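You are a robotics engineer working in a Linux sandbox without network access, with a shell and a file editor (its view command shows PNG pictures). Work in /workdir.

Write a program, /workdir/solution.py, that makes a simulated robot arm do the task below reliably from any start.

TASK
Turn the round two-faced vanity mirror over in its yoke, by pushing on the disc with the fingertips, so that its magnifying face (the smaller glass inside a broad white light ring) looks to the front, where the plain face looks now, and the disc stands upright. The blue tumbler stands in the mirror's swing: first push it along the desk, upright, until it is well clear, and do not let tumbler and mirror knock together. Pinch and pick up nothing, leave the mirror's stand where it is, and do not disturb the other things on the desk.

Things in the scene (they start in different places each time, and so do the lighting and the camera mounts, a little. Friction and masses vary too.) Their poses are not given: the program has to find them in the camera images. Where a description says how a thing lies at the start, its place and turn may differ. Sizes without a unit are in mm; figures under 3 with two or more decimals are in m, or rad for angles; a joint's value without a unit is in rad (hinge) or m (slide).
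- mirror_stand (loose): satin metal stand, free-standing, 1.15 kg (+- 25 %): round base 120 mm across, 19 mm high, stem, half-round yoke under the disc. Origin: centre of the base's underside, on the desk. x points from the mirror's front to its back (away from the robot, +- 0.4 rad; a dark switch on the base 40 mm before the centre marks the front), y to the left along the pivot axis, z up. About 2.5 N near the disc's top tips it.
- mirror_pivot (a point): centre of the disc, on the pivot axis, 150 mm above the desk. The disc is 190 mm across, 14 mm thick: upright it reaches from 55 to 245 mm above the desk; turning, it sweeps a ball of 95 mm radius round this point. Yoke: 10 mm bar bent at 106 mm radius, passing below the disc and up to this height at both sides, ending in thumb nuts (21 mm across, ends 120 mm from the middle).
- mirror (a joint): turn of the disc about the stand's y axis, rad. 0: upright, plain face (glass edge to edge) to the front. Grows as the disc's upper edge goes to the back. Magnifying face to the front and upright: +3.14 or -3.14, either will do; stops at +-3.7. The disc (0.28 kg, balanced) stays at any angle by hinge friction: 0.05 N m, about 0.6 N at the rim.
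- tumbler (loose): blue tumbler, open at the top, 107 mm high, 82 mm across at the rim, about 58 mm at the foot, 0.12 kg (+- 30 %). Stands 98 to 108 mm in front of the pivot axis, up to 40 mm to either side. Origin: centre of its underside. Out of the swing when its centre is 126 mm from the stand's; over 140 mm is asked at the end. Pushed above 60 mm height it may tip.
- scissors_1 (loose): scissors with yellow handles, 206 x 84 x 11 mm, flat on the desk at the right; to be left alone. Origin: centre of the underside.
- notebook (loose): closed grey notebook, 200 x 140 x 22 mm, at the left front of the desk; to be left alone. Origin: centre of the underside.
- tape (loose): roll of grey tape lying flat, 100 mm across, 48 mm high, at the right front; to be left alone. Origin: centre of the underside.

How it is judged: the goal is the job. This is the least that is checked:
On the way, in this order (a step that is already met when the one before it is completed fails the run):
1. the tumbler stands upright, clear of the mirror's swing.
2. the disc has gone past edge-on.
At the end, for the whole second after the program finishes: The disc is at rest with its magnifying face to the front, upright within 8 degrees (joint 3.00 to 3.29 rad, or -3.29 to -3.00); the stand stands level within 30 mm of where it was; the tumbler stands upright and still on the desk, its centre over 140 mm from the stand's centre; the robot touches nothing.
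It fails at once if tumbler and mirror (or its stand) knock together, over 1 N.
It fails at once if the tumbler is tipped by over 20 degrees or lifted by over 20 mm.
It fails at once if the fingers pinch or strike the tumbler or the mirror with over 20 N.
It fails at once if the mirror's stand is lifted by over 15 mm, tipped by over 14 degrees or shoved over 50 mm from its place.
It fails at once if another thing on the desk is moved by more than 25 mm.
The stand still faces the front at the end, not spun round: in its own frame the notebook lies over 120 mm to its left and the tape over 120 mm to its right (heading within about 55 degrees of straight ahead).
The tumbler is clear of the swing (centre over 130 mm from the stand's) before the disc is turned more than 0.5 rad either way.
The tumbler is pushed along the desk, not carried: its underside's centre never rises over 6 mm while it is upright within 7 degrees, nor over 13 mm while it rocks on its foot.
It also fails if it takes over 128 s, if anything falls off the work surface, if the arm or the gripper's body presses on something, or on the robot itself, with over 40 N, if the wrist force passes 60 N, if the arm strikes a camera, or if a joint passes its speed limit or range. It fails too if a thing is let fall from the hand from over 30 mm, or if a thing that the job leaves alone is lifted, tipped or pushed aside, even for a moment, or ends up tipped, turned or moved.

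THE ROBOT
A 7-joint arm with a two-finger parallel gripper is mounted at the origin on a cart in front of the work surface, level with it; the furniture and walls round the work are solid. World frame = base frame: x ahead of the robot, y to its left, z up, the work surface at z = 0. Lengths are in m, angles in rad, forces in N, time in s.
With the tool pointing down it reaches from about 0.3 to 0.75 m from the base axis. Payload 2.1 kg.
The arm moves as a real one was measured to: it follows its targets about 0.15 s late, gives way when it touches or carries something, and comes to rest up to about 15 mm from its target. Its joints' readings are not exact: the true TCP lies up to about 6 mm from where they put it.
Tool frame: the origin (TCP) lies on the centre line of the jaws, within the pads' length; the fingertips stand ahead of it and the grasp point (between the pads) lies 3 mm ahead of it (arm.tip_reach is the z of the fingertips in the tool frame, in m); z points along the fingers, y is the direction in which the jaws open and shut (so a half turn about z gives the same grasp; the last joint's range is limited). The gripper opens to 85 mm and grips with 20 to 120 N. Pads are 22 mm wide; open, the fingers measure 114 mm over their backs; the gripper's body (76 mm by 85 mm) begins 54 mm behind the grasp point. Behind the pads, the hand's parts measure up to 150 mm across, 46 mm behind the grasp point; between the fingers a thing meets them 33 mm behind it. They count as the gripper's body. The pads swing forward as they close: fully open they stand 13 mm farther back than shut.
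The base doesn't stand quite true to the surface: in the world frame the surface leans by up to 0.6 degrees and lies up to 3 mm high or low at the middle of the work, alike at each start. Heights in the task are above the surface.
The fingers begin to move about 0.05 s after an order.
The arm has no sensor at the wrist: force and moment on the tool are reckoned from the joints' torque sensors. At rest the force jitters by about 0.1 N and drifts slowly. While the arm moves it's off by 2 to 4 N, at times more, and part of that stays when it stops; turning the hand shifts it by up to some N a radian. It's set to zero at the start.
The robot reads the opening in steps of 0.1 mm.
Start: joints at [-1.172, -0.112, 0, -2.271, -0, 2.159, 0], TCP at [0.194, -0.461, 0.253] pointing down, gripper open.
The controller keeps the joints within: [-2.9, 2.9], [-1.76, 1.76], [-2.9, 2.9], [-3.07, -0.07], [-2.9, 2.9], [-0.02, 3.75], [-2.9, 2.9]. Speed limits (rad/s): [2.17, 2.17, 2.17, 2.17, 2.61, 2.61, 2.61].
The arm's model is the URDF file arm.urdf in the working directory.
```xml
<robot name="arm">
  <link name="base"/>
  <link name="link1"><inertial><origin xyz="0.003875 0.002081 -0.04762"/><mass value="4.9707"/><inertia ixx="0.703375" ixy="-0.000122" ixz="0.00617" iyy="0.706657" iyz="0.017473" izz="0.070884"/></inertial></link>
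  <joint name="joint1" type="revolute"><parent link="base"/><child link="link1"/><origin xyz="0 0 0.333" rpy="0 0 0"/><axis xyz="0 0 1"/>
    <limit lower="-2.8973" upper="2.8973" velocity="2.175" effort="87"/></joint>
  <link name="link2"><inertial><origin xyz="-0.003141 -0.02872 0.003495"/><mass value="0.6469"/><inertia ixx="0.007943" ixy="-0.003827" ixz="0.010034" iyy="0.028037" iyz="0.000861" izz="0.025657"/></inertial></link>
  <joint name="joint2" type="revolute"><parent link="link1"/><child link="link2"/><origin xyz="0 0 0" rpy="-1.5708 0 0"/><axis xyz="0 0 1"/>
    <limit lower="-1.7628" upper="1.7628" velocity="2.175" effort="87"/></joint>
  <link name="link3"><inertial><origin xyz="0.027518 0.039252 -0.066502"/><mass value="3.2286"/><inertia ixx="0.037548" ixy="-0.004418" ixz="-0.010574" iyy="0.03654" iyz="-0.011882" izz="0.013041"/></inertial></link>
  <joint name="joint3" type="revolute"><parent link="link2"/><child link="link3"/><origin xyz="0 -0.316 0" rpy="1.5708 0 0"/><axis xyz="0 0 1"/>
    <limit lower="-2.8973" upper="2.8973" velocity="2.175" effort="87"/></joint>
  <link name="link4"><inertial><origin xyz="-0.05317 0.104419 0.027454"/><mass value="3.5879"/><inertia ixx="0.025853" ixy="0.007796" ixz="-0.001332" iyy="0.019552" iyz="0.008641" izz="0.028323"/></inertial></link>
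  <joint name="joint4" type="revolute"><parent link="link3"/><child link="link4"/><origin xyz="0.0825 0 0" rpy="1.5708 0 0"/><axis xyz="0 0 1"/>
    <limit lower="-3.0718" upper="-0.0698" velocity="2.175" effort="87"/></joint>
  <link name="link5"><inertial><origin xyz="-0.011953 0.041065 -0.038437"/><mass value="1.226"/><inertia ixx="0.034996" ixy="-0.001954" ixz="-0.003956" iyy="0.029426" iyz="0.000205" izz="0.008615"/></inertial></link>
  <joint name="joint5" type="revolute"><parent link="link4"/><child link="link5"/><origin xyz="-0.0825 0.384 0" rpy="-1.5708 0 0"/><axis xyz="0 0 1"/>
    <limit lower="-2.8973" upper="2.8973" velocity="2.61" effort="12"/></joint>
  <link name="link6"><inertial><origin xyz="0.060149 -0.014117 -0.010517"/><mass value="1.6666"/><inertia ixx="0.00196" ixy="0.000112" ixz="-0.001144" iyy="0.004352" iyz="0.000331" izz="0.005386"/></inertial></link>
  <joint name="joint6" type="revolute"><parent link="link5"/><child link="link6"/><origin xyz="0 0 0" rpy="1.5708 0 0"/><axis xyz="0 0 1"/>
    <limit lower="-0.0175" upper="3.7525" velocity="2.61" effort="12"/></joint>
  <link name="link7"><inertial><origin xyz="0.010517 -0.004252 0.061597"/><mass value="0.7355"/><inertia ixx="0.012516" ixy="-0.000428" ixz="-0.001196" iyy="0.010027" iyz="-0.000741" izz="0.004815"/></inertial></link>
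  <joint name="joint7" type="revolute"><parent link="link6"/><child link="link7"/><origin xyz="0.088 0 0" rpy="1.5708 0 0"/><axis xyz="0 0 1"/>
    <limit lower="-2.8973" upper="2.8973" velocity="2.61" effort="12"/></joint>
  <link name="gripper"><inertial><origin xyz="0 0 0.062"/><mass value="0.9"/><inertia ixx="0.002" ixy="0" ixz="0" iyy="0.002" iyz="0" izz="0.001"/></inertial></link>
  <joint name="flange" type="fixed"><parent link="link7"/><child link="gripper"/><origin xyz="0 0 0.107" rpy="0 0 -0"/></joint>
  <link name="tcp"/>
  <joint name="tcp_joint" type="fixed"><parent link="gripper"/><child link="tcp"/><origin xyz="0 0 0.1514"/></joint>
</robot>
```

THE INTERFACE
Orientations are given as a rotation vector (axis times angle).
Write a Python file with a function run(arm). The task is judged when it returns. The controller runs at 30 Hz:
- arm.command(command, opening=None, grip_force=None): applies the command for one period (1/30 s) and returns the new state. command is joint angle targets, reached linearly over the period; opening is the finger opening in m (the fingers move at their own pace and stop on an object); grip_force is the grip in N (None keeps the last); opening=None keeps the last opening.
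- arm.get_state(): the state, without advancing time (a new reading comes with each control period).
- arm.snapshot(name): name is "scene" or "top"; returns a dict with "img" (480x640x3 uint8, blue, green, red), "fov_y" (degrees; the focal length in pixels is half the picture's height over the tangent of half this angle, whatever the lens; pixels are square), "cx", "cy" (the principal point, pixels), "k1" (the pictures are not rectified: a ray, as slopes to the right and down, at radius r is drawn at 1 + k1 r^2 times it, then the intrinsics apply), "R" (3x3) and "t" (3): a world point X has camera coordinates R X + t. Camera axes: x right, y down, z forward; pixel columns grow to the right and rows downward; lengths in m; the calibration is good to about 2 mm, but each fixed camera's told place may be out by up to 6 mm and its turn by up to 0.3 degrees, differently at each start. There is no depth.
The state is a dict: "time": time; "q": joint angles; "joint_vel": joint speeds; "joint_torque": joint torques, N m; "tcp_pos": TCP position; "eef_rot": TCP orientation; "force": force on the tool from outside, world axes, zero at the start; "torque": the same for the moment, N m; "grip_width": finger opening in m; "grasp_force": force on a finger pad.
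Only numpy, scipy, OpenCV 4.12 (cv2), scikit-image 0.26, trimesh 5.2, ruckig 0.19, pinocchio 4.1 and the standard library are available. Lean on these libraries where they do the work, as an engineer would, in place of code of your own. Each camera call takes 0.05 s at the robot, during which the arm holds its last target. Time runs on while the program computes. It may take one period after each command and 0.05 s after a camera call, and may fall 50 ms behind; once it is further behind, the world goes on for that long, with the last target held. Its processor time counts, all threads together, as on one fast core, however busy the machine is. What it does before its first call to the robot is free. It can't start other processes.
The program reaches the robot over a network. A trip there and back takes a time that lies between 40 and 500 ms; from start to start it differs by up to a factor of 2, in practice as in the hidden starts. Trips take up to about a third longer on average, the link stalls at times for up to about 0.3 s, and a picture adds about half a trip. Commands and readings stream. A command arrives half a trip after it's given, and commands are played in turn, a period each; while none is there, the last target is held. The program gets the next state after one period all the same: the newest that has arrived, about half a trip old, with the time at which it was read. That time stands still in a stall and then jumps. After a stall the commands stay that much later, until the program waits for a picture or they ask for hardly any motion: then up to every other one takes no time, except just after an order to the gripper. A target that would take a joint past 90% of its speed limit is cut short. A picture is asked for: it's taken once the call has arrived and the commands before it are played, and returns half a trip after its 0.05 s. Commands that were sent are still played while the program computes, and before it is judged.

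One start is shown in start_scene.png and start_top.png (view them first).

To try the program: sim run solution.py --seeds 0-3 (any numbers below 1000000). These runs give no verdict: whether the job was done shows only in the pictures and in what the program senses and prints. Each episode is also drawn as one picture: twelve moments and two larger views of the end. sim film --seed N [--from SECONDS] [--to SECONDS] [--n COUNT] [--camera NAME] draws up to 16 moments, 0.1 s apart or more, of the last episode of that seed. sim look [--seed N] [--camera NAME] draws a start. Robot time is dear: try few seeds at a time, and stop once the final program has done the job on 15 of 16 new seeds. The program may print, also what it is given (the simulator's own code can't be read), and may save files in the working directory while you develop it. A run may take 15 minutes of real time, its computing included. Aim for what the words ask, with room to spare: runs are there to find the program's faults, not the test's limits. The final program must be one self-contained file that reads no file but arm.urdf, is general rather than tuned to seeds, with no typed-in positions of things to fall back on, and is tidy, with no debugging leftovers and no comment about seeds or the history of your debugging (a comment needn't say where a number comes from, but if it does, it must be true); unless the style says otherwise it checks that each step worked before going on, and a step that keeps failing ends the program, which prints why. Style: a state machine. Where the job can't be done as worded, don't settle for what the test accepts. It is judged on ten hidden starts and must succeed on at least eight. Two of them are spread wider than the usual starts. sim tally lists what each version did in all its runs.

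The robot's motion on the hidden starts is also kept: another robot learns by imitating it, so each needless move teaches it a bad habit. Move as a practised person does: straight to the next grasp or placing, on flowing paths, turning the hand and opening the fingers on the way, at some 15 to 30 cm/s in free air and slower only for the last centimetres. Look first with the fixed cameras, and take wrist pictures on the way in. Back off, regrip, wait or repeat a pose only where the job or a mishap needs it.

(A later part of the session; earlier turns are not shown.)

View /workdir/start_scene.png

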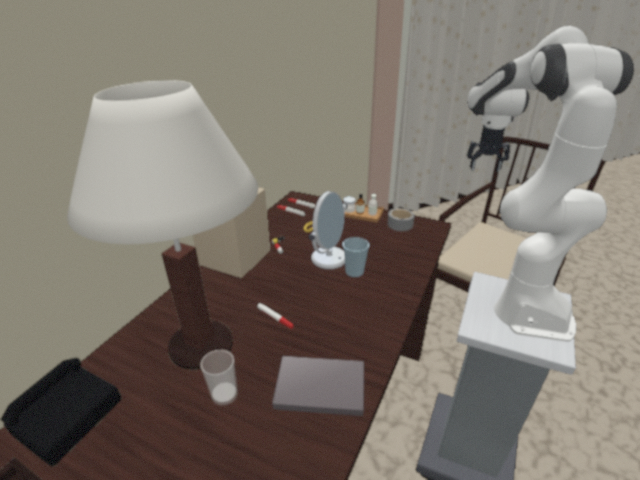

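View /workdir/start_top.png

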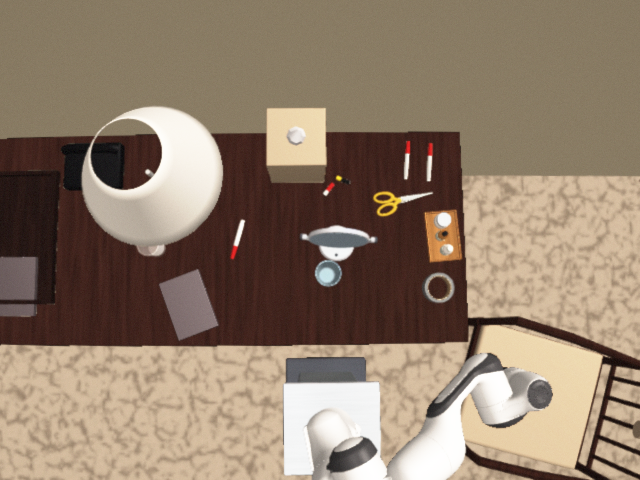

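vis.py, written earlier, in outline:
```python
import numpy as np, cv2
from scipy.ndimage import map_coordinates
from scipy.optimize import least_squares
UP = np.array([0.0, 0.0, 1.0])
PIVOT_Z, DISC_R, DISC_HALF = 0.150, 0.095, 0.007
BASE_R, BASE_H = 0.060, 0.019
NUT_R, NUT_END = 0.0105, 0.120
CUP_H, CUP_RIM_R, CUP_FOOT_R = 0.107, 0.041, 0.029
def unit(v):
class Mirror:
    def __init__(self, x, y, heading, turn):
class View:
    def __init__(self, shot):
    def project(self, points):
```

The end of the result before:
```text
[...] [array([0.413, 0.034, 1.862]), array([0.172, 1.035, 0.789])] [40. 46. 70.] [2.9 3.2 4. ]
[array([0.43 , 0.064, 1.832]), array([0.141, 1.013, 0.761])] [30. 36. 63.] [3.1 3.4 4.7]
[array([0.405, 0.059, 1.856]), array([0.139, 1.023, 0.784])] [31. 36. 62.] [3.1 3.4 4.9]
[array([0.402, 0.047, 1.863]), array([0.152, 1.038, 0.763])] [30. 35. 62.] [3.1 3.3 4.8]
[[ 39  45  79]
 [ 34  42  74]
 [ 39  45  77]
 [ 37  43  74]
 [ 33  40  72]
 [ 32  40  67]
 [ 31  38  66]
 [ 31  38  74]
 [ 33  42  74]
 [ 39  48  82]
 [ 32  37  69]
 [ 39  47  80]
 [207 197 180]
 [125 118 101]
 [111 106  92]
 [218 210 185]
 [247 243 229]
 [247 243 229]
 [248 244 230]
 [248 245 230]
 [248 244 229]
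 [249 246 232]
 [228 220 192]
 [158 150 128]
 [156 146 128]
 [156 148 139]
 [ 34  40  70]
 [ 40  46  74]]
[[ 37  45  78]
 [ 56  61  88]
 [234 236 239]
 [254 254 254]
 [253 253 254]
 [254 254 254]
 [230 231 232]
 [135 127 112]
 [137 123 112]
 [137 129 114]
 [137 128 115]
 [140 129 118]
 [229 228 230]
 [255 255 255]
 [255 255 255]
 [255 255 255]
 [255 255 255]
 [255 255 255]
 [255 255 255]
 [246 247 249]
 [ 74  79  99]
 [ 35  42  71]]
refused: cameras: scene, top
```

```bash
cd /workdir; cat > vis.py <<'E'
import cv2
import numpy as np
from scipy.ndimage import map_coordinates

# ---------------------------------------------------------------- the things

UP = np.array([0.0, 0.0, 1.0])
PIVOT_Z, DISC_R, DISC_HALF = 0.150, 0.095, 0.007
PLAIN_GLASS_R, SMALL_GLASS_R = 0.091, 0.066
BASE_R = 0.060
NUT_R, NUT_Y, NUT_END = 0.0105, 0.110, 0.120
CUP_H, CUP_RIM_R, CUP_FOOT_R = 0.107, 0.041, 0.029


class StepFailed(Exception):
    """A step cannot be done; the text says why."""


def unit(v):
    return v / np.linalg.norm(v, axis=-1, keepdims=True)


def level(angle):
    """Horizontal unit vector(s) at the given bearing."""
    angle = np.asarray(angle, float)
    return np.stack([np.cos(angle), np.sin(angle), np.zeros_like(angle)], -1)


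def cup_radius(z):
    return CUP_FOOT_R + (CUP_RIM_R - CUP_FOOT_R) * z / CUP_H


class Layout:
    """Where mirror and tumbler are: stand x, y, heading, disc turn, tumbler x, y."""

    def __init__(self, params):
        self.params = np.array(params, float)
        x, y, self.heading, self.turn, cup_x, cup_y = self.params
        self.stand = np.array([x, y, 0.0])
        self.cup = np.array([cup_x, cup_y, 0.0])
        self.pivot = self.stand + PIVOT_Z * UP
        self.back = level(self.heading)
        self.left = level(self.heading + np.pi / 2)
        self.spoke, self.normal = self.disc_axes(self.turn)

    def disc_axes(self, turn):
        """Directions to the edge that starts on top, and out of the magnifying face."""
        s, c = np.sin(turn), np.cos(turn)
        return s * self.back + c * UP, c * self.back - s * UP

    def changed(self, turn=None, cup=None):
        return Layout([*self.params[:3], self.turn if turn is None else turn,
                       *(self.cup if cup is None else cup)[:2]])

    @property
    def gap(self):
        """Distance between the centres of tumbler and stand."""
        return np.linalg.norm(self.cup - self.stand)


# ---------------------------------------------------------------- seeing

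class View:
    """A picture, its camera model, and balls (x, y, z, radius) that stand for the arm in it."""

    def __init__(self, shot, arm_balls):
        self.img = shot["img"].astype(np.float32)
        self.grey = cv2.GaussianBlur(self.img.mean(2), (0, 0), 0.5)
        self.R, self.t, self.k1 = np.asarray(shot["R"]), np.asarray(shot["t"]), shot["k1"]
        self.centre = np.array([shot["cx"], shot["cy"]])
        self.focal = self.img.shape[0] / 2 / np.tan(np.radians(shot["fov_y"]) / 2)
        self.eye = -self.R.T @ self.t
        self.arm_balls = arm_balls

    def project(self, points):
        cam = points @ self.R.T + self.t
        slope = cam[..., :2] / cam[..., 2:]
        return self.focal * slope * (1 + self.k1 * (slope ** 2).sum(-1, keepdims=True)) + self.centre

    def hidden(self, points, balls):
        """Which points have one of the balls between them and the camera."""
        ray = unit(self.eye - points)
        to_ball = balls[None, :, :3] - points[:, None]
        along = np.einsum("nbk,nk->nb", to_ball, ray)
        return ((along > 0) & ((to_ball ** 2).sum(-1) - along ** 2 < balls[:, 3] ** 2)).any(1)

    def crosses(self, points, centre, normal, radius):
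        """Where the sight line of each point meets a flat disc: +1 before it, -1 behind, 0 not."""
        ray = self.eye - points
        along = (centre - points) @ normal / (ray @ normal + 1e-12)
        hit = np.linalg.norm(points + along[:, None] * ray - centre, axis=1) < radius
        return hit * np.sign(along)

    def desk_mask(self):
        """1 where the picture shows the dark red-brown wood of the desk."""
        blue, green, red = cv2.split(cv2.GaussianBlur(self.img, (0, 0), 0.8))
        return ((red > 1.15 * green) & (red < 2.4 * green) & (blue < 85) & (green < 90)).astype(np.float32)


def sample(image, pixels):
    return map_coordinates(image, [pixels[..., 1], pixels[..., 0]], order=1, mode="nearest")


RING = np.linspace(0, 2 * np.pi, 48, endpoint=False)
FLAT_RING = level(RING)


def outline(layout, view, with_visibility=True):
    """Points on the edges of mirror and tumbler, the direction at each in which the picture
    gets darker, and which of them the view can show."""
    to_eye = unit(view.eye - layout.pivot)
    facing = layout.normal @ to_eye
    face = np.sign(facing) * layout.normal
    radial = np.outer(np.cos(RING), layout.spoke) + np.outer(np.sin(RING), layout.left)
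    rim_shows = radial @ to_eye > 0
    off_axis = np.abs(np.cos(RING)) > 0.25
    thick = np.where(rim_shows, -1.0, 1.0)[:, None] * face
    glass_r = SMALL_GLASS_R if facing > 0 else PLAIN_GLASS_R
    disc = (layout.pivot + (DISC_R - 0.001) * radial + (DISC_HALF - 0.001) * thick, radial, off_axis)
    glass = (layout.pivot + glass_r * radial + DISC_HALF * face, -radial,
             off_axis & (rim_shows | (facing > 0)) & (abs(facing) > 0.1))

    beside = unit(np.cross(layout.left, to_eye))
    nut_out = np.tile([beside, -beside], (6, 1))
    nut_y = np.repeat(np.outer([-1, 1], NUT_Y + np.array([-0.003, 0, 0.003])), 2)
    nuts = (layout.pivot + np.outer(nut_y, layout.left) + NUT_R * nut_out, nut_out, np.ones(12, bool))
    base_z = 0.006 - 0.005 * (FLAT_RING @ to_eye)
    base = (layout.stand + BASE_R * FLAT_RING + np.outer(base_z, UP), FLAT_RING, np.ones(len(RING), bool))

    cup_eye = unit(view.eye - layout.cup)
    from_side = cup_eye[2] < 0.9
    towards = FLAT_RING @ cup_eye
    wall_z = np.repeat(np.linspace(0.015, 0.095, 8), 2)
    wall_out = np.tile(np.outer([-1, 1], unit(np.cross(UP, cup_eye))), (8, 1))
    rim = (layout.cup + CUP_H * UP + CUP_RIM_R * FLAT_RING, FLAT_RING, (towards < 0) | (not from_side))
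    foot = (layout.cup + CUP_FOOT_R * FLAT_RING, FLAT_RING, (towards > 0.2) & from_side)
    wall = (layout.cup + np.outer(wall_z, UP) + cup_radius(wall_z)[:, None] * wall_out, wall_out,
            np.full(len(wall_z), from_side))

    parts = [disc, glass, nuts, base, rim, foot, wall]
    points, darker, shown = (np.concatenate(column) for column in zip(*parts))
    if not with_visibility:
        return points
    part = np.repeat(np.arange(len(parts)), [len(p[0]) for p in parts])
    on_disc, on_cup = part < 2, part >= 4
    tangent = np.concatenate([np.cross(layout.normal, darker[on_disc]), np.tile(layout.left, (12, 1)),
                              np.cross(UP, darker[(part >= 3) & (part < 6)]),
                              CUP_H * UP + (CUP_RIM_R - CUP_FOOT_R) * wall_out])
    pixels = view.project(points)
    across = unit(view.project(points + 1e-3 * tangent) - pixels) @ np.array([[0, 1], [-1, 0]])
    outward = darker + np.where(part == 0, 0.05, 0)[:, None] * np.resize(thick, darker.shape)
    across *= np.sign(((view.project(points + 1e-3 * outward) - pixels) * across).sum(1))[:, None]

    cup_z = np.linspace(0.02, CUP_H - 0.015, 4)
    cup_balls = np.column_stack([layout.cup + np.outer(cup_z, UP), cup_radius(cup_z) + 0.005])
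    shown &= ~view.hidden(points, view.arm_balls)
    shown &= on_cup | ~view.hidden(points, cup_balls)
    for side in (-1, 1):
        face_centre = layout.pivot + side * DISC_HALF * layout.normal
        shown &= (part < 3) | (view.crosses(points, face_centre, layout.normal, DISC_R + 0.003) == 0)
    over_base = view.crosses(points, layout.stand + 0.008 * UP, UP, BASE_R + 0.004) != 0
    shown &= (part == 1) | (part == 3) | ~over_base
    return pixels, across, shown, on_cup


def edge_strength(view, pixels, across):
    """How fast the picture darkens across the edge, levelling off at 1 for a strong edge."""
    drop = sample(view.grey, pixels - 0.7 * across) - sample(view.grey, pixels + 0.7 * across)
    return drop / (np.abs(drop) + 25)


def agreement(layout, views, shifts):
    """Mean edge strength along the outline of the mirror, and along that of the tumbler."""
    mirror, cup = [], []
    for view, shift in zip(views, shifts):
        pixels, across, shown, on_cup = outline(layout, view)
        strength = edge_strength(view, pixels + shift, across)
        mirror.extend(strength[shown & ~on_cup])
        cup.extend(strength[shown & on_cup])
    return tuple(np.sum(s) / max(len(s), 15) for s in (mirror, cup))


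def fit(layout, views, shifts, shift_sigma, reaches=(3, 2, 2, 1.5, 1.5)):
    """Pull the outline onto the nearest edges (Gauss-Newton with Cauchy weights). Each view has
    a shift in pixels for the error of its told mount, held near `shifts[1]`'s prior."""
    start, prior = shifts
    x = np.concatenate([layout.params, np.ravel(start)])
    anchor = np.concatenate([layout.params, np.ravel(prior)])
    stiffness = np.array([0.02, 0.02, 0.2, 0.3, 0.03, 0.03] + [shift_sigma] * 2 * len(views)) ** -2.0
    for reach in reaches:
        layout = Layout(x[:6])
        nudged = [Layout(x[:6] + 1e-5 * e) for e in np.eye(6)]
        hessian, gradient = np.diag(stiffness), stiffness * (anchor - x)
        for i, view in enumerate(views):
            own = slice(6 + 2 * i, 8 + 2 * i)
            pixels, across, shown, _ = outline(layout, view)
            jac = np.zeros((len(pixels), len(x)))
            jac[:, own] = across
            for k, other in enumerate(nudged):
                jac[:, k] = ((view.project(outline(other, view, False)) - pixels) * across).sum(1) / 1e-5
            shown &= np.abs(jac).max(1) < 2e3
            jac, pixels, across = jac[shown], pixels[shown] + x[own], across[shown]
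            steps = np.arange(-reach, reach + 0.01, 0.25)
            strength = edge_strength(view, pixels[:, None] + steps[:, None] * across[:, None], across[:, None])
            peak = strength.max(1, initial=0)
            crest = np.maximum(strength - 0.8 * peak[:, None], 0) + 1e-9
            miss = crest @ steps / crest.sum(1)
            weight = (peak > 0.15) * peak / (1 + (3 * miss / reach) ** 2)
            hessian += jac.T @ (weight[:, None] * jac)
            gradient += jac.T @ (weight * miss)
        x += np.linalg.solve(hessian, gradient)
    return Layout(x[:6]), x[6:].reshape(-1, 2)


def find_cup(top, centres):
    """The place among `centres` that looks most like the blue tumbler from above."""
    blue = np.clip((top.img[..., 0] - top.img[..., 2]) / 12, -1, 1)
    ring = FLAT_RING[::4]

    def mean(image, radius, z):
        return sample(image, top.project(centres[:, None] + radius * ring + z * UP)).mean(1)

    score = (mean(blue, 0.012, 0.0) + mean(blue, 0.034, CUP_H) - mean(blue, 0.048, CUP_H)
             + (mean(top.grey, 0.014, 0.0) - mean(top.grey, 0.033, CUP_H)) / 100)
    return centres[np.argmax(score)]


def grid(xs, ys):
    return np.stack(np.meshgrid(xs, ys, [0.0], indexing="ij"), -1).reshape(-1, 3)


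def find_stand(top, cup):
    """Place and heading of the stand behind the tumbler: its base and pivot axis cover the desk,
    and there is desk round the base and round the thumb nuts."""
    covered = cv2.GaussianBlur(1 - top.desk_mask(), (0, 0), 0.8)
    axis = [(0, y, PIVOT_Z) for y in np.linspace(-0.113, 0.113, 14)]
    nuts = [(x, s * NUT_Y, PIVOT_Z) for s in (-1, 1) for x in (-0.005, 0.005)]
    round_nuts = [(x, s * y, PIVOT_Z) for s in (-1, 1) for x, y in ((-0.019, 0.11), (0.019, 0.11), (0, 0.128))]
    groups = [(axis, 1), (nuts, 1), (round_nuts, -1), (0.052 * FLAT_RING[::4], 1), (0.069 * FLAT_RING[::4], -0.5)]
    offsets = grid(np.arange(0.088, 0.122, 0.004), np.arange(-0.064, 0.065, 0.004))
    best = (-np.inf,)
    for heading in np.arctan2(cup[1], cup[0]) + np.arange(-1.2, 1.2, 0.04):
        axes = np.array([level(heading), level(heading + np.pi / 2), UP])
        stands = cup + offsets @ axes
        score = sum(sign * sample(covered, top.project(stands[:, None] + np.array(points) @ axes)).mean(1)
                    for points, sign in groups)
        if score.max() > best[0]:
            best = (score.max(), *stands[np.argmax(score), :2], heading)
    return best[1:]


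def find_layout(top, scene):
    """Find mirror and tumbler anywhere in the arm's reach. Returns the layout and the views' shifts."""
    cup = find_cup(top, grid(np.arange(0.2, 0.8, 0.006), np.arange(-0.5, 0.5, 0.006)))
    stand = find_stand(top, cup)
    zero = np.zeros((2, 2))
    trials = grid(np.arange(-10, 11.0), np.arange(-10, 11.0))[:, :2]
    fits = []
    for turn in np.arange(-0.45, 0.46, 0.15):
        layout, _ = fit(Layout([*stand, turn, *cup[:2]]), [top], (zero[:1], zero[:1]), 0.01, (3, 2, 2))
        pixels, across, shown, _ = outline(layout, scene)
        strength = edge_strength(scene, pixels[shown] + trials[:, None], across[shown]).sum(1)
        start = np.array([zero[0], trials[np.argmax(strength)]])
        fits.append(fit(layout, [top, scene], (start, zero), 2.0))
    return max(fits, key=lambda f: agreement(f[0], [top, scene], f[1])[0])
E
cat > tv.py <<'E'
import pickle,time,sys
from vis import *
def draw(L,views,shifts,S=4,W=50):
    out=[]
    for v,sh in zip(views,shifts):
        c=(v.project((L.pivot*0.8+L.stand*0.2)*.75+.25*(L.cup+.05*UP))).astype(int)
        im=cv2.resize(v.img[c[1]-W:c[1]+W,c[0]-W:c[0]+W].astype(np.uint8),None,fx=S,fy=S,interpolation=cv2.INTER_CUBIC)
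        p,a,s,_=outline(L,v)
        for pp,aa in zip(p[s]+sh,a[s]):
            u=(pp-c+W+.5)*S-.5
            cv2.line(im,tuple(np.round(u).astype(int)),tuple(np.round(u+3*aa).astype(int)),(0,255,0),1)
            cv2.circle(im,tuple(np.round(u).astype(int)),1,(0,0,255),-1)
        out.append(im)
    return np.vstack(out)
if __name__=='__main__':
  O=[]
  for k in range(10):
    d=pickle.load(open(f'data/start{k}.pkl','rb'))
    t=time.process_time()
    vs=[View(d[n],np.array([[0,0,0,.01]])) for n in('top','scene')]
    L,sh=find_layout(*vs)
    r=L.cup-L.stand
    print(k,L.params.round(3),'rel',round(L.heading-np.arctan2(L.stand[1],L.stand[0]),2),np.round([r@L.back,r@L.left],4),sh.round(1).ravel(),np.round(agreement(L,vs,sh),2),round(time.process_time()-t,2))
    O.append(draw(L,vs,sh))
  cv2.imwrite('t.png',np.vstack([np.hstack(O[:5]),np.hstack(O[5:])]))
E
OMP_NUM_THREADS=1 python tv.py
```

View /workdir/t.png

```text
0 [ 0.616 -0.009 -0.235  0.082  0.526  0.047] rel -0.22 [-0.1009  0.0335] [-0.5 -1.7  1.6  0.9] [0.56 0.56] 0.83
1 [0.562 0.228 0.932 0.061 0.503 0.14 ] rel 0.55 [-0.106 -0.005] [-0.8  1.2 -0.9  0. ] [0.5  0.56] 0.81
2 [ 0.556  0.069  0.064 -0.042  0.454  0.08 ] rel -0.06 [-0.1014  0.0175] [ 0.2 -1.6  0.6  2.7] [0.56 0.6 ] 0.78
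3 [ 0.659 -0.116 -0.143  0.176  0.551 -0.105] rel 0.03 [-0.1083 -0.0046] [ 0.2  0.6 -1.2  0. ] [0.53 0.53] 0.78
4 [ 0.632 -0.089 -0.486  0.242  0.536 -0.049] rel -0.35 [-0.1028 -0.0099] [-0.9  0.6 -0.3 -1.2] [0.57 0.55] 0.78
5 [ 0.681 -0.044 -0.209 -0.212  0.572 -0.03 ] rel -0.14 [-0.1093 -0.0095] [ 0.3  0.7 -0.9 -1.4] [0.5  0.48] 0.81
6 [ 0.585 -0.123  0.027  0.138  0.485 -0.114] rel 0.23 [-0.0995  0.0116] [ 0.2  0.9 -1.8 -0. ] [0.55 0.5 ] 0.79
7 [ 0.596 -0.049 -0.784  0.206  0.544  0.048] rel -0.7 [-0.1054  0.0311] [ 0.  -1.   0.8  0.9] [0.55 0.53] 0.57
8 [ 0.525  0.025 -0.245 -0.152  0.426  0.042] rel -0.29 [-0.1002 -0.0081] [-0.3  0.4 -0.7 -1.4] [0.55 0.51] 0.45
9 [ 0.695 -0.148 -0.021 -0.225  0.593 -0.113] rel 0.19 [-0.1022  0.0332] [ 0.3 -1.2  0.5  1.2] [0.5  0.47] 0.7
```

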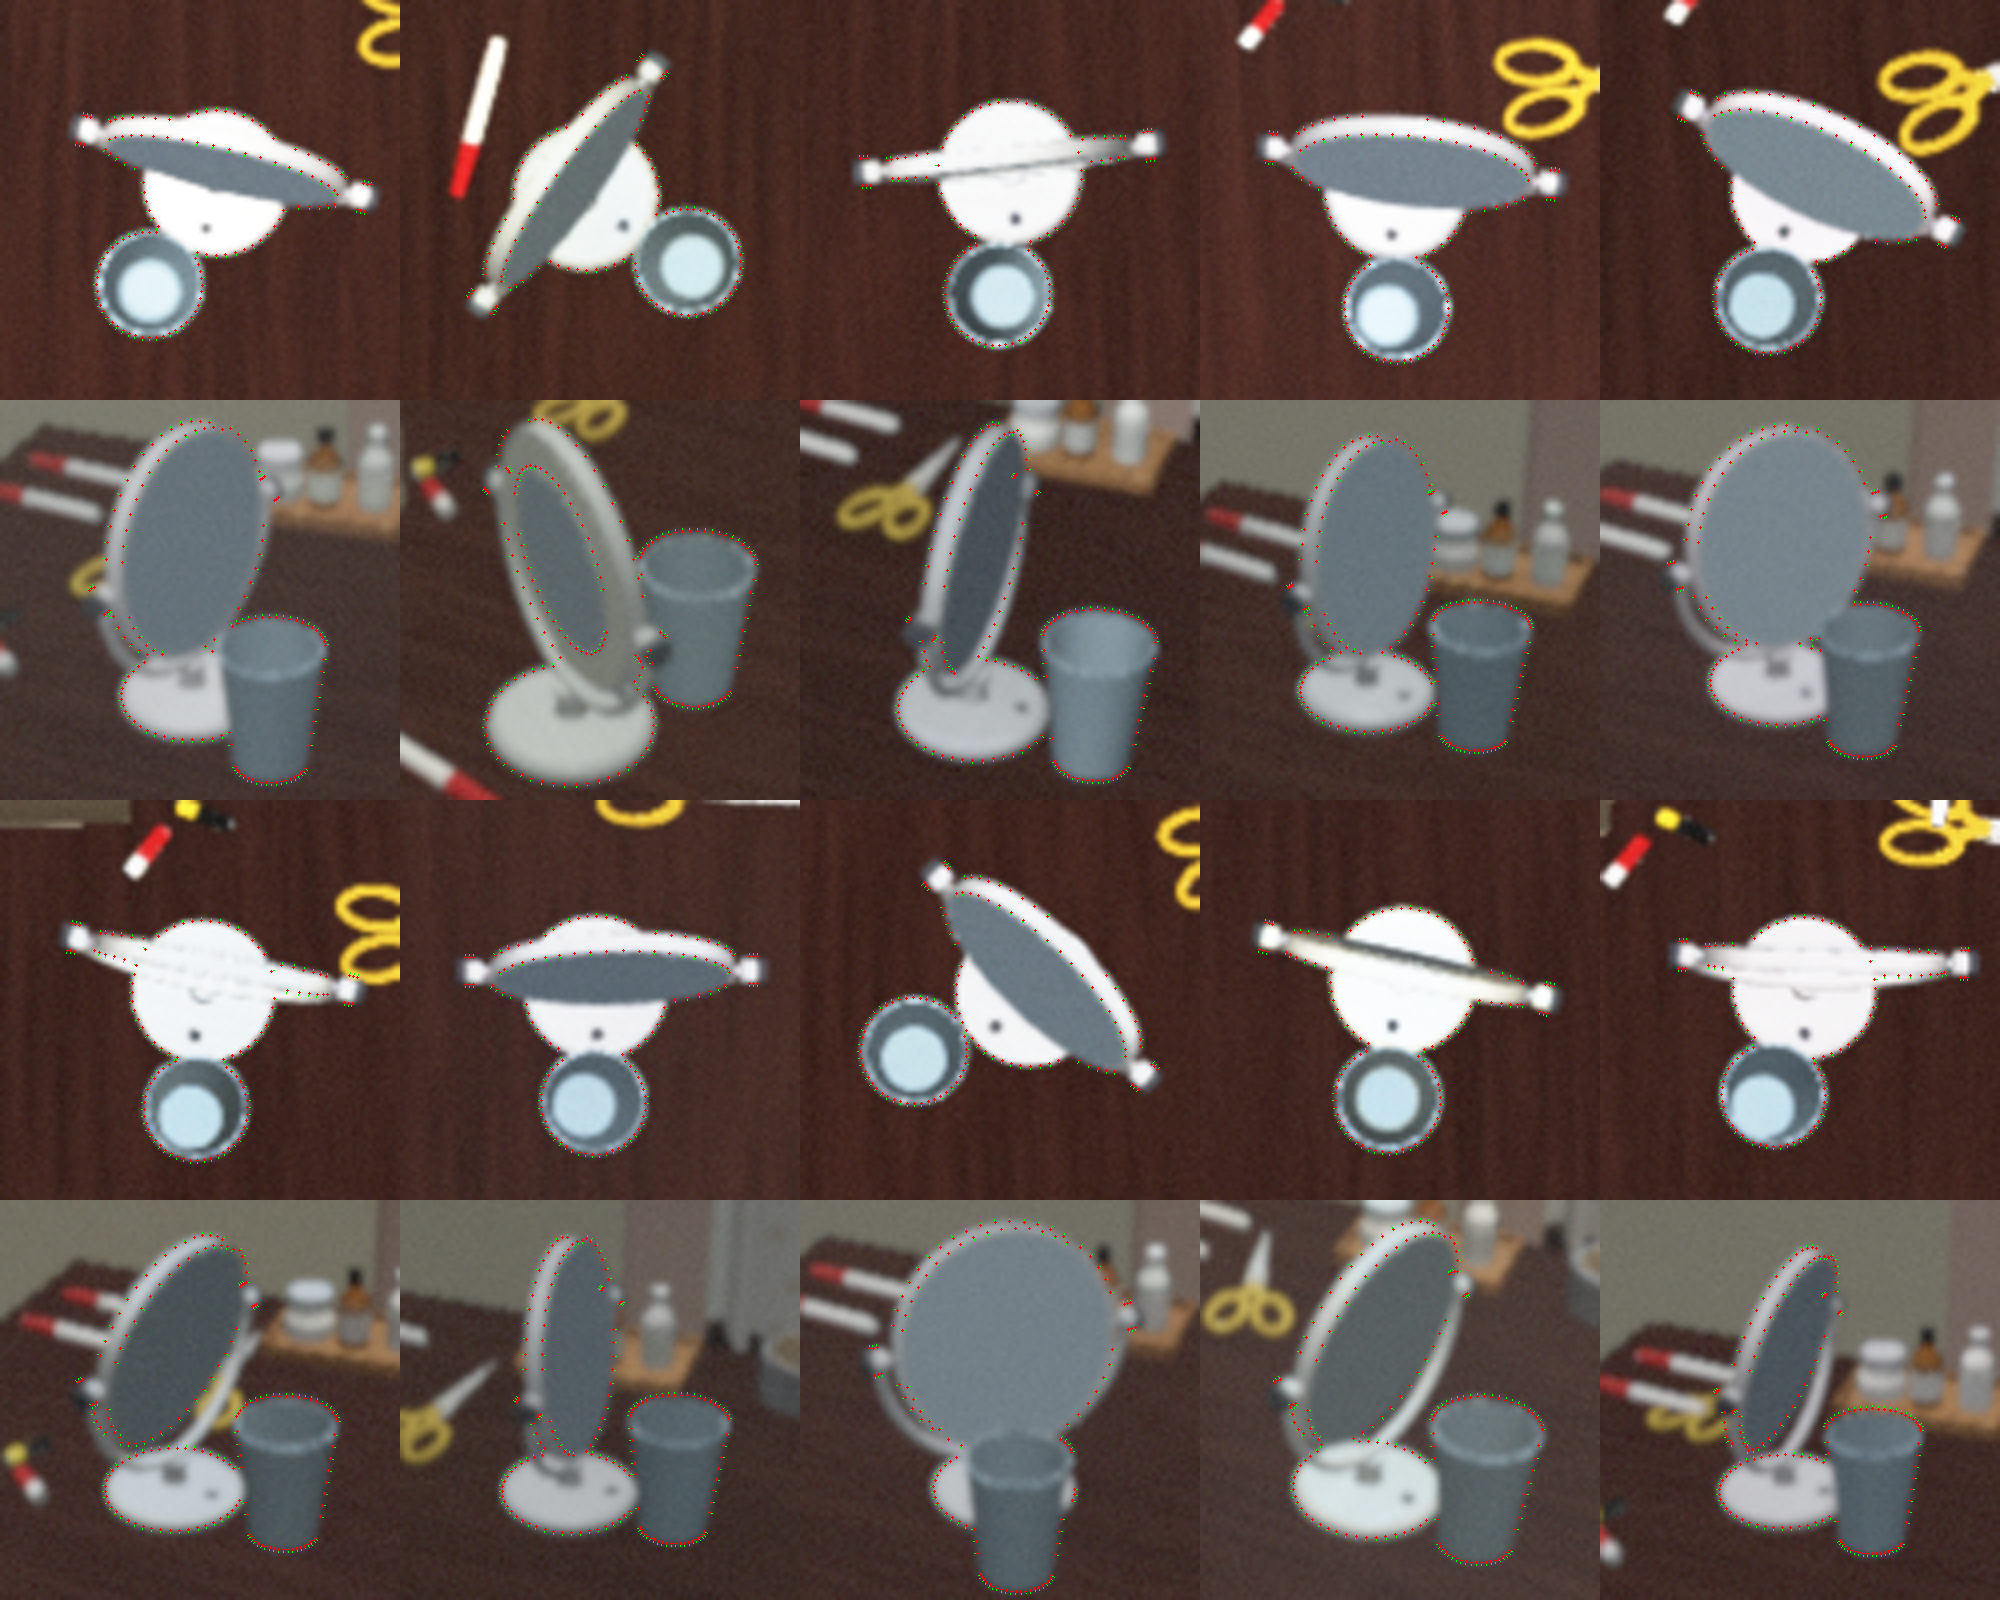

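```bash
cd /workdir; cat > mot.py <<'E'
from vis import *
import pinocchio as pin
from scipy.interpolate import BSpline
from scipy.ndimage import gaussian_filter1d
from scipy.spatial.transform import Rotation

# ---------------------------------------------------------------- the arm

PERIOD = 1 / 30
JOINT_SPEED = 1.3          # rad/s
ACCELERATION = 0.6         # m/s^2, of the fingertips
PAD_HALF = 0.011
FAST, STEADY, SLOW = 0.28, 0.11, 0.05


class Kinematics:
    """Poses here are those of the point between the shut fingertips, with the tool's axes."""

    def __init__(self, tip_reach):
        self.model = pin.buildModelFromUrdf("arm.urdf")
        tcp = self.model.frames[self.model.getFrameId("tcp")]
        tip = tcp.placement * pin.SE3(np.eye(3), tip_reach * UP)
        self.tip = self.model.addFrame(pin.Frame("tip", tcp.parentJoint, tip, pin.FrameType.OP_FRAME))
        self.data = self.model.createData()
        self.low, self.high = self.model.lowerPositionLimit, self.model.upperPositionLimit

    def pose(self, q):
        pin.framesForwardKinematics(self.model, self.data, q)
        frame = self.data.oMf[self.tip]
        return frame.translation.copy(), frame.rotation.copy()

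    def balls(self, q):
        """Balls (x, y, z, radius) that cover the arm and the hand."""
        tip, rot = self.pose(q)
        joints = [self.data.oMi[j].translation for j in (2, 3, 4, 5, 7)] + [tip - 0.17 * rot[:, 2]]
        links = np.concatenate([np.linspace(a, b, 6) for a, b in zip(joints, joints[1:])])
        hand = hand_balls(PUSH_OPENING)
        return np.vstack([np.column_stack([links, np.linspace(0.09, 0.06, len(links))]),
                          np.column_stack([tip + hand[:, :3] @ rot.T, hand[:, 3] + 0.012])])

    def follow(self, q, tips, rots):
        """Joint angles along a dense path; the spare joint keeps the elbow up and off the limits."""
        path = [q]
        middle, half = (self.high + self.low) / 2, (self.high - self.low) / 2
        for last, tip, rot in zip(tips, tips[1:], rots[1:]):
            ease = min(4 * np.linalg.norm(tip - last), 0.05)
            for _ in range(8):
                at, turned = self.pose(q)
                error = np.concatenate([tip - at, pin.log3(rot @ turned.T)])
                if ease == 0 and np.abs(error).max() < 1e-4:
                    break
                jac = pin.computeFrameJacobian(self.model, self.data, q, self.tip, pin.LOCAL_WORLD_ALIGNED)
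                inverse = jac.T @ np.linalg.inv(jac @ jac.T + 1e-5 * np.eye(6))
                spare = -3 * ((q - middle) / half) ** 9
                spare[2] -= q[2]
                q = q + inverse @ error + ease * (spare - inverse @ (jac @ spare))
                ease = 0
            else:
                return None
            if np.any(np.abs(q - middle) > half - 0.06) or q[3] > -0.6:
                return None
            path.append(q)
        return np.array(path)


def hand_balls(opening):
    """Balls (x, y, z, radius) that cover the hand, about the shut fingertips."""
    gap, knuckle = opening / 2, 0.064 + 0.13 * opening
    side = [(0, gap + 0.005, -0.012, 0.011), (0, gap + 0.010, -0.030, 0.013)]
    for x in (-0.007, 0.007):
        side += [(x, gap + 0.020, -0.048, 0.013), (x, knuckle - 0.013, -0.068, 0.013),
                 (x, knuckle - 0.015, -0.090, 0.013)]
    side += [(x, 0.022, z, 0.02) for x in (-0.018, 0.018) for z in (-0.093, -0.12, -0.15)]
    side = np.array(side)
    return np.vstack([side, side * [1, -1, 1, 1], [(0, 0, -0.19, 0.05), (0, 0, -0.24, 0.055)]])


def hand_rotation(pointing, jaws):
    z = unit(pointing)
    y = unit(jaws - (jaws @ z) * z)
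    return np.column_stack([np.cross(y, z), y, z])


class Path:
    """A flowing path of the fingertips: a B-spline over (tip, rotation, speed) control points."""

    def __init__(self, controls):
        tips, rots, speeds = zip(*controls)
        quats = Rotation.from_matrix(rots).as_quat()
        for i in range(1, len(quats)):
            quats[i] *= np.sign(quats[i] @ quats[i - 1])
        degree = min(3, len(controls) - 1)
        spans = len(controls) - degree
        knots = np.clip(np.arange(-degree, spans + degree + 1), 0, spans)
        spline = BSpline(knots, np.column_stack([tips, quats, speeds]), degree)
        fine = np.linspace(0, spans, 100 * spans)
        steps = np.diff(spline(fine)[:, :7], axis=0) * ([1] * 3 + [0.2] * 4)
        length = np.append(0, np.cumsum(np.linalg.norm(steps, axis=1)))
        even = np.linspace(0, length[-1], max(int(length[-1] / 0.004), 10))
        points = spline(np.interp(even, length, fine))
        self.step, self.length = even[1], length[-1]
        self.tips, self.speeds = points[:, :3], points[:, 7]
        self.rots = Rotation.from_quat(points[:, 3:7]).as_matrix()

    def hand(self, opening):
        """Centres (along the path) and radii of the hand's balls."""
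        balls = hand_balls(opening)
        return self.tips[:, None] + np.einsum("nij,bj->nbi", self.rots, balls[:, :3]), balls[:, 3]

    def trajectory(self, kinematics, q):
        """Joint targets, one per period, from rest to rest; None if the arm cannot follow."""
        joints = kinematics.follow(q, self.tips, self.rots)
        if joints is None:
            return None
        bend = np.linalg.norm(np.gradient(np.gradient(self.tips, axis=0), axis=0), axis=1) / self.step ** 2
        travel = np.linalg.norm(np.gradient(self.tips, axis=0), axis=1) / self.step
        turning = np.abs(np.gradient(joints, axis=0)).max(1) / self.step
        speed = np.minimum.reduce([self.speeds / np.maximum(travel, 0.7), np.sqrt(ACCELERATION / (bend + 1e-6)),
                                   JOINT_SPEED / (turning + 1e-6)])
        speed[[0, -1]] = 0
        ramp = 2 * ACCELERATION * self.step * np.abs(np.subtract.outer(*[np.arange(len(speed))] * 2))
        speed = np.sqrt((speed ** 2 + ramp).min(1))
        times = np.append(0, np.cumsum(2 * self.step / (speed[1:] + speed[:-1])))
        ticks = np.arange(-2 * PERIOD, times[-1] + 3 * PERIOD, PERIOD)
        targets = np.column_stack([np.interp(ticks, times, column) for column in joints.T])
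        targets = gaussian_filter1d(targets, 1.5, axis=0, mode="nearest")
        return np.vstack([targets, joints[-1]])


# ---------------------------------------------------------------- planning

PUSH_OPENING = 0.046       # the tumbler seats itself between the two fingertips
PUSH_HEIGHT = 0.031
PUSH_TILT, PUSH_LEAN = np.radians(46), np.radians(18)
PUSH_SEAT = 0.029          # from the fingertips to the centre of the seated tumbler
PUSH_BIAS = 0.006          # aim off to the side away from the mirror
CLEAR_GAP, CLEAR_SIDE = 0.185, 0.135


def mirror_clearance(layout, centres, radii):
    """Least distance of the balls from disc, yoke and base."""
    rel = centres - layout.pivot
    off_face = rel @ layout.normal
    in_face = np.hypot(rel @ layout.spoke, rel @ layout.left)
    disc = np.hypot(np.maximum(np.abs(off_face) - DISC_HALF, 0), np.maximum(in_face - DISC_R, 0))
    in_yoke = np.hypot(rel @ layout.left, np.minimum(rel[..., 2], 0))
    yoke = np.sqrt((rel @ layout.back) ** 2 + (in_yoke - NUT_Y) ** 2 + np.maximum(rel[..., 2], 0) ** 2) - NUT_R
    base = np.hypot(np.maximum(np.linalg.norm(rel[..., :2], axis=-1) - BASE_R, 0),
                    np.maximum(centres[..., 2] - 0.015, 0))
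    return (np.minimum.reduce([disc, yoke, base]) - radii).min()


def clutter(top, layout, points):
    """Share of the points on the desk where the top view shows something else, or no desk."""
    known = np.array([[*(layout.cup + 0.06 * UP), 0.056], [*layout.stand, 0.075],
                      *([*(layout.pivot + y * layout.left), 0.05] for y in np.linspace(-0.1, 0.1, 7))])
    points = points[~top.hidden(points, np.vstack([known, top.arm_balls]))]
    return (sample(top.desk, top.project(points)) < 0.5).sum() / max(len(points), 1)


def push_path(layout, tip, rot, side, slant):
    """Come in beside the tumbler and push it towards `side`, slanting away from the mirror."""
    along = np.cos(slant) * side * layout.left - np.sin(slant) * layout.back
    inward = side * np.cross(along, UP)
    offset = layout.cup - PUSH_BIAS * inward - layout.stand
    ahead = offset @ along
    length = max(np.sqrt(max(ahead ** 2 + CLEAR_GAP ** 2 - offset @ offset, 0)) - ahead,
                 (CLEAR_SIDE - side * offset @ layout.left) / np.cos(slant), 0.02)
    pointing = (np.cos(PUSH_LEAN) * (np.sin(PUSH_TILT) * along - np.cos(PUSH_TILT) * UP)
                + np.sin(PUSH_LEAN) * inward)
    pushing = max((hand_rotation(pointing, s * np.cross(pointing, along)) for s in (1, -1)),
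                  key=lambda r: r[:, 1] @ np.cross(UP, rot[:, 1] * np.sign(-side)) )
    touch = layout.stand + offset - PUSH_SEAT * along + PUSH_HEIGHT * UP
    above = touch - 0.075 * along - 0.02 * inward + 0.07 * UP
    controls = [(tip, rot, FAST)]
    if tip[2] < CUP_H:
        controls.append((tip - 0.15 * rot[:, 2], rot, FAST))
    if (controls[-1][0] - above) @ along > 0:
        over = layout.cup - 0.05 * inward + (CUP_H + 0.09) * UP
        controls.append((over, pushing, FAST))
        above = above + 0.05 * UP - 0.02 * along
    else:
        above = above + 0.02 * UP
    controls += [(above, pushing, FAST), (touch - 0.06 * along + 0.008 * UP, pushing, 0.16)]
    marks = [(-0.035, 0.08), (-0.015, SLOW), (0.005, SLOW), ((length + 0.005) / 2, STEADY), (length, STEADY)]
    controls += [(touch + s * along, pushing, speed) for s, speed in marks]
    return Path(controls), along, layout.stand + offset + length * along


def plan_push(kinematics, q, layout, top):
    """The shortest push that keeps the hand off the mirror and the tumbler on bare desk."""
    options = []
    for side in (1, -1):
        for slant in np.radians([6, 12, 18, 26, 36]):
            path, along, goal = push_path(layout, *kinematics.pose(q), side, slant)
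            if unit(layout.cup - layout.stand) @ along < 0.12:
                continue
            centres, radii = path.hand(PUSH_OPENING)
            clearance = mirror_clearance(layout, centres, radii)
            track = np.linspace(layout.cup, goal, 12)[:, None, None] + np.multiply.outer(
                [0.015, 0.03, 0.045, 0.06], FLAT_RING[::2])
            in_the_way = clutter(top, layout, track.reshape(-1, 3))
            under_hand = clutter(top, layout, centres[centres[..., 2] - radii < 0.1][::5] * [1, 1, 0])
            cost = path.length + 30 * max(0.03 - clearance, 0) + 30 * in_the_way + 3 * under_hand
            if clearance > 0.008 and in_the_way < 0.04:
                options.append((cost, path, goal, (side, np.degrees(slant), clearance, in_the_way, under_hand)))
    for _, path, goal, info in sorted(options, key=lambda option: option[0]):
        targets = path.trajectory(kinematics, q)
        if targets is not None:
            return targets, goal, info
    raise StepFailed("there is no free way to push the tumbler")


CRANK_R = 0.070
UPRIGHT = -np.pi


def crank_pose(layout, turn, grip, half=1):
    """Fingertips on the magnifying face of the disc when it stands at `turn`. half: +1 on the half
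    that starts on top, -1 on the other. The hand tilts as it goes under, to keep clear of the disc."""
    jaws, first_tilt, lean = grip
    under = np.clip((-turn - 1.3) / (np.pi - 1.3), 0, 1)
    tilt = first_tilt + (np.radians(40) - first_tilt) * under ** 1.5
    pointing = np.sin(tilt) * layout.back + np.cos(tilt) * (np.sin(lean * under) * layout.left
                                                           - np.cos(lean * under) * UP)
    rot = hand_rotation(pointing, jaws * np.cross(pointing, layout.back) * -1)
    spoke, normal = layout.disc_axes(turn)
    standoff = DISC_HALF + PAD_HALF * np.hypot(rot[:, 0] @ normal, 0.1)
    return layout.pivot + half * CRANK_R * spoke + standoff * normal, rot


def crank(layout, start, end, grip, speed, half=1):
    turns = np.linspace(start, end, max(int(abs(end - start) / 0.15), 1) + 1)
    return [(*crank_pose(layout, turn, grip, half), SLOW + (speed - SLOW) * min(abs(end - turn) / 0.5, 1))
            for turn in turns]


def turn_path(layout, tip, rot, grip, end):
    """Rise from the tumbler, reach over the disc, draw its top edge forward, down and under."""
    first = min(layout.turn, 0) - 0.15
    _, hooking = crank_pose(layout, 0, grip)
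    edge = layout.pivot + DISC_R * layout.spoke + DISC_HALF * layout.back
    hook = edge + (PAD_HALF + 0.022 + 0.028 * np.tan(grip[1])) * layout.back - 0.028 * UP
    away = tip - 0.075 * rot[:, 2]
    high = layout.pivot + (DISC_R + 0.055) * UP
    rising = 0.7 * away + 0.3 * high
    rising[2] = high[2] - 0.03
    halfway = Rotation.from_matrix([rot, hooking]).mean([0.4, 0.6]).as_matrix()
    return Path([(tip, rot, FAST), (away, rot, FAST), (rising, halfway, FAST),
                 (high + 0.02 * (edge - high) @ layout.back * layout.back - 0.02 * layout.back, hooking, FAST),
                 (hook - 0.065 * hooking[:, 2] + 0.012 * layout.back, hooking, 0.2),
                 (hook - 0.012 * hooking[:, 2] + 0.006 * layout.back, hooking, 0.12),
                 (hook - 0.008 * layout.back, hooking, 0.07),
                 (hook - 0.026 * layout.back, hooking, SLOW),
                 *crank(layout, first - 0.1, end, grip, STEADY)])


def plan_turn(kinematics, q, layout, end):
    tip, rot = kinematics.pose(q)
    cup_side = np.sign((layout.cup - layout.stand) @ layout.left)
    for lean in cup_side * np.radians([0, 25, -25, 45]):
        for first_tilt in np.radians([8, 16, 24, 32]):
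            grips = [(jaws, first_tilt, lean) for jaws in (1, -1)]
            grips.sort(key=lambda grip: -crank_pose(layout, 0, grip)[1][:, 1] @ -layout.left)
            for grip in grips[:1]:
                path = turn_path(layout, tip, rot, grip, end)
                targets = path.trajectory(kinematics, q)
                if targets is not None:
                    return targets, grip
    raise StepFailed("the arm cannot reach round the disc")
E
sed -i 's/        self.arm_balls = arm_balls/        self.arm_balls = arm_balls\n        self.desk = self.desk_mask()/' vis.py
cat > tp.py <<'E'
from mot import *
import pickle,time
np.set_printoptions(precision=2,suppress=True,linewidth=200)
K=Kinematics(.022); q0=np.array([-1.172, -0.112, 0, -2.271, -0, 2.159, 0])
print(K.pose(q0))
for k in range(10):
    d=pickle.load(open(f'data/start{k}.pkl','rb'))
    vs=[View(d[n],K.balls(q0)) for n in('top','scene')]
    L,sh=find_layout(*vs)
    t=time.process_time()
    T,goal,info=plan_push(K,q0,L,vs[0]); t1=time.process_time()
    print(k,np.array(info)*[1,1,1000,100,100],len(T)/30,T[-1],round(t1-t,2))
    T2,grip=plan_turn(K,T[-1],L.changed(cup=goal),-2.9)
    print('   ',np.array(grip),len(T2)/30,T2[-1],T2[:,3].max().round(2),T2[:,3].min().round(2),round(time.process_time()-t1,2))
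E
OMP_NUM_THREADS=1 python tp.py
```

```text
(array([ 0.19, -0.46,  0.23]), array([[ 0.39, -0.92,  0.  ],
       [-0.92, -0.39,  0.  ],
       [-0.  , -0.  , -1.  ]]))
0 [ 1.    6.   30.59  0.    0.  ] 4.866666666666666 [-0.31  0.39  0.35 -2.39  1.75  2.56 -0.12] 0.09
    [-1.    0.14  0.  ] 6.1 [ 0.37  0.33 -0.5  -2.24 -1.94  3.2   2.13] -1.76 -2.49 0.02
Traceback (most recent call last):
  File "/workdir/tp.py", line 11, in <module>
    T,goal,info=plan_push(K,q0,L,vs[0]); t1=time.process_time()
                ~~~~~~~~~^^^^^^^^^^^^^^
  File "/workdir/mot.py", line 211, in plan_push
    raise StepFailed("there is no free way to push the tumbler")
vis.StepFailed: there is no free way to push the tumbler
```

```bash
cd /workdir; python - <<'E'
s=open('mot.py').read()
s=s.replace("                spare[2] -= q[2]\n","                spare[[2, 4]] -= q[[2, 4]]\n")
s=s.replace("            if clearance > 0.008 and","            if DBG: print('      ',side,round(np.degrees(slant)),np.array([clearance*1000,in_the_way*100,under_hand*100,cost]),path.trajectory(kinematics,q) is not None)\n            if clearance > 0.008 and")
s=s.replace("PERIOD = 1 / 30","DBG=True\nPERIOD = 1 / 30")
open('mot.py','w').write(s)
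s=open('tp.py').read()
s=s.replace("    T,goal,info=plan_push(K,q0,L,vs[0]); t1=time.process_time()","    try: T,goal,info=plan_push(K,q0,L,vs[0]); t1=time.process_time()\n    except StepFailed as e: print(k,e); continue")
open('tp.py','w').write(s)
E
OMP_NUM_THREADS=1 python tp.py
```

```text
(array([ 0.19, -0.46,  0.23]), array([[ 0.39, -0.92,  0.  ],
       [-0.92, -0.39,  0.  ],
       [-0.  , -0.  , -1.  ]]))
       1 6 [30.59  0.    0.    0.75] True
       1 12 [25.07  0.    0.    0.9 ] True
       1 18 [12.42  0.    0.    1.28] True
       1 26 [-3.34  0.    2.86  1.86] True
       1 36 [-14.57   0.     6.32   2.32] True
       -1 26 [12.37  0.    0.    1.62] True
       -1 36 [-6.09  0.    0.    2.2 ] True
0 [ 1.    6.   30.59  0.    0.  ] 4.866666666666666 [-0.41  0.41  0.45 -2.38  1.73  2.6  -0.13] 0.21
    [-1.    0.14  0.  ] 6.066666666666666 [ 0.36  0.33 -0.49 -2.24 -1.93  3.2   2.12] -1.76 -2.49 0.02
       1 12 [34.29  0.26  0.    1.11] False
       1 18 [21.7   0.13  0.    1.33] False
       1 26 [3.64 0.   0.   1.85] False
       1 36 [-20.3    0.36   0.     2.7 ] False
       -1 6 [35.24  0.    0.    1.  ] False
       -1 12 [32.09  0.    0.    1.01] False
       -1 18 [18.7   0.    0.    1.36] False
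       -1 26 [0.08 0.   0.   1.94] False
       -1 36 [-20.48   0.     1.89   2.69] True
1 there is no free way to push the tumbler
       1 6 [31.74  0.57  0.    0.93] True
       1 12 [25.91  0.58  0.    1.06] True
       1 18 [13.1   0.56  0.    1.45] True
       1 26 [-1.73  0.54  0.52  1.98] False
       1 36 [-20.01   0.51   3.16   2.62] False
       -1 18 [21.52  0.73  0.    1.53] True
       -1 26 [5.6  0.6  0.   1.98] True
       -1 36 [-15.62   0.46   0.     2.6 ] True
2 [ 1.    6.   31.74  0.57  0.  ] 5.033333333333333 [-0.4   0.3   0.48 -2.56  1.56  2.48 -0.18] 0.22
    [-1.    0.14  0.  ] 6.2 [-0.19  0.2   0.2  -2.35 -2.46  3.14  2.38] -2.03 -2.71 0.02
       1 12 [34.95  0.13  0.    0.75] True
       1 18 [23.75  0.    0.    0.91] True
       1 26 [6.11 0.   0.   1.46] True
       1 36 [-15.13   0.     0.     2.18] False
       -1 6 [36.72  0.    0.    0.92] True
       -1 12 [33.03  0.    0.    0.93] True
       -1 18 [20.98  0.    0.    1.21] True
       -1 26 [2.35 0.   0.   1.78] True
       -1 36 [-18.91   0.     1.38   2.48] True
3 [ 1.   12.   34.95  0.13  0.  ] 4.966666666666667 [-0.81  0.52  0.54 -2.26  1.05  2.44  0.08] 0.24
    [-1.    0.14  0.  ] 5.166666666666667 [-0.25  0.38  0.04 -2.39 -0.1   3.36  0.03] -1.46 -2.39 0.02
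       1 18 [18.22  0.25  0.    1.16] True
       1 26 [3.24 0.12 0.   1.58] True
       1 36 [-19.34   0.     0.     2.25] True
       -1 6 [32.61  0.    0.    0.96] True
       -1 12 [22.91  0.    0.    1.18] True
       -1 18 [12.14  0.    0.    1.5 ] True
       -1 26 [-4.11  0.    0.5   2.01] True
       -1 36 [-21.98   0.     6.06   2.73] True
4 [-1.    6.   32.61  0.    0.  ] 5.733333333333333 [ 0.18  0.46 -0.1  -2.23 -0.97  2.14  0.05] 0.16
    [-1.    0.14 -0.  ] 5.466666666666667 [ 0.6   0.43 -0.83 -2.31 -1.21  3.24  1.64] -1.61 -2.4 0.01
       1 12 [37.83  0.    0.    0.77] True
       1 18 [26.25  0.    0.    0.89] True
       1 26 [8.87 0.   0.   1.43] True
       1 36 [-13.55   0.     0.     2.19] False
       -1 6 [37.06  0.    0.    0.99] True
       -1 12 [34.46  0.    0.    0.99] True
       -1 18 [20.89  0.    0.    1.27] True
       -1 26 [2.41 0.   0.   1.84] True
       -1 36 [-18.81   0.     1.42   2.54] True
5 [ 1.   12.   37.83  0.    0.  ] 5.233333333333333 [-0.67  0.54  0.61 -2.25  1.27  2.6   0.07] 0.17
    [-1.    0.14  0.  ] 4.7 [ 0.32  0.43 -0.45 -2.31 -0.55  3.32  0.74] -1.58 -2.31 0.01
       1 6 [31.09  0.79  0.    0.88] True
       1 12 [24.67  0.4   0.    0.93] True
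       1 18 [11.61  0.4   0.    1.33] True
       1 26 [-4.87  0.38  0.    1.91] False
       1 36 [-18.36   0.24   0.     2.37] False
       -1 18 [17.88  0.27  0.    1.35] True
       -1 26 [1.2  0.26 0.   1.86] True
       -1 36 [-20.92   0.24   0.     2.54] True
6 [ 1.    6.   31.09  0.79  0.  ] 4.633333333333334 [-0.85  0.4   0.46 -2.41  1.03  2.34 -0.04] 0.13
    [-1.    0.14  0.  ] 6.033333333333333 [-0.65  0.29  0.54 -2.28  2.04  3.19 -2.25] -1.82 -2.55 0.01
       1 6 [33.2   0.16  0.    0.81] True
       1 12 [23.31  0.16  0.    1.01] True
       1 18 [10.79  0.15  0.    1.38] True
       1 26 [-4.54  0.15  1.67  1.9 ] True
       1 36 [-13.     0.14   7.26   2.33] True
       -1 26 [15.28  0.12  0.    1.57] False
       -1 36 [-4.13  0.45  0.    2.27] False
7 [ 1.    6.   33.2   0.16  0.  ] 5.033333333333333 [ 0.04  0.42  0.11 -2.27  2.59  2.73 -0.34] 0.13
    [-1.    0.14  0.  ] 6.2 [ 0.18  0.24 -0.17 -2.35 -1.27  2.75  1.97] -1.81 -2.52 0.02
       1 12 [29.34  1.03  0.    1.06] True
       1 18 [17.37  0.9   0.    1.39] True
       1 26 [0.24 0.37 0.   1.76] True
       1 36 [-22.33   0.36   0.47   2.48] True
       -1 6 [31.64  0.81  0.    1.23] True
       -1 12 [25.79  0.69  0.    1.32] True
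       -1 18 [12.33  0.54  0.    1.68] True
       -1 26 [-6.28  0.79  1.08  2.36] True
       -1 36 [-20.6    5.3    2.72   4.2 ] True
8 [ 1.   12.   29.34  1.03  0.  ] 5.1 [-0.33  0.23  0.43 -2.65  1.87  2.49 -0.28] 0.17
    [-1.    0.14  0.  ] 5.733333333333333 [-0.52  0.09  0.49 -2.55 -2.01  2.97  2.18] -2.19 -2.77 0.01
       1 6 [31.29  0.    0.    0.7 ] True
       1 12 [27.49  0.    0.    0.78] True
       1 18 [16.5   0.    0.    1.12] True
       1 26 [0.37 0.   2.84 1.77] False
       1 36 [-15.77   0.     5.88   2.44] False
       -1 26 [13.41  0.    0.    1.51] True
       -1 36 [-5.28  0.    0.    2.09] True
9 [ 1.    6.   31.29  0.    0.  ] 4.666666666666667 [-0.82  0.62  0.51 -2.08  0.87  2.38  0.19] 0.13
    [-1.    0.14  0.  ] 4.666666666666667 [-0.61  0.48  0.39 -2.24  0.11  3.26 -0.41] -1.43 -2.24 0.01
```

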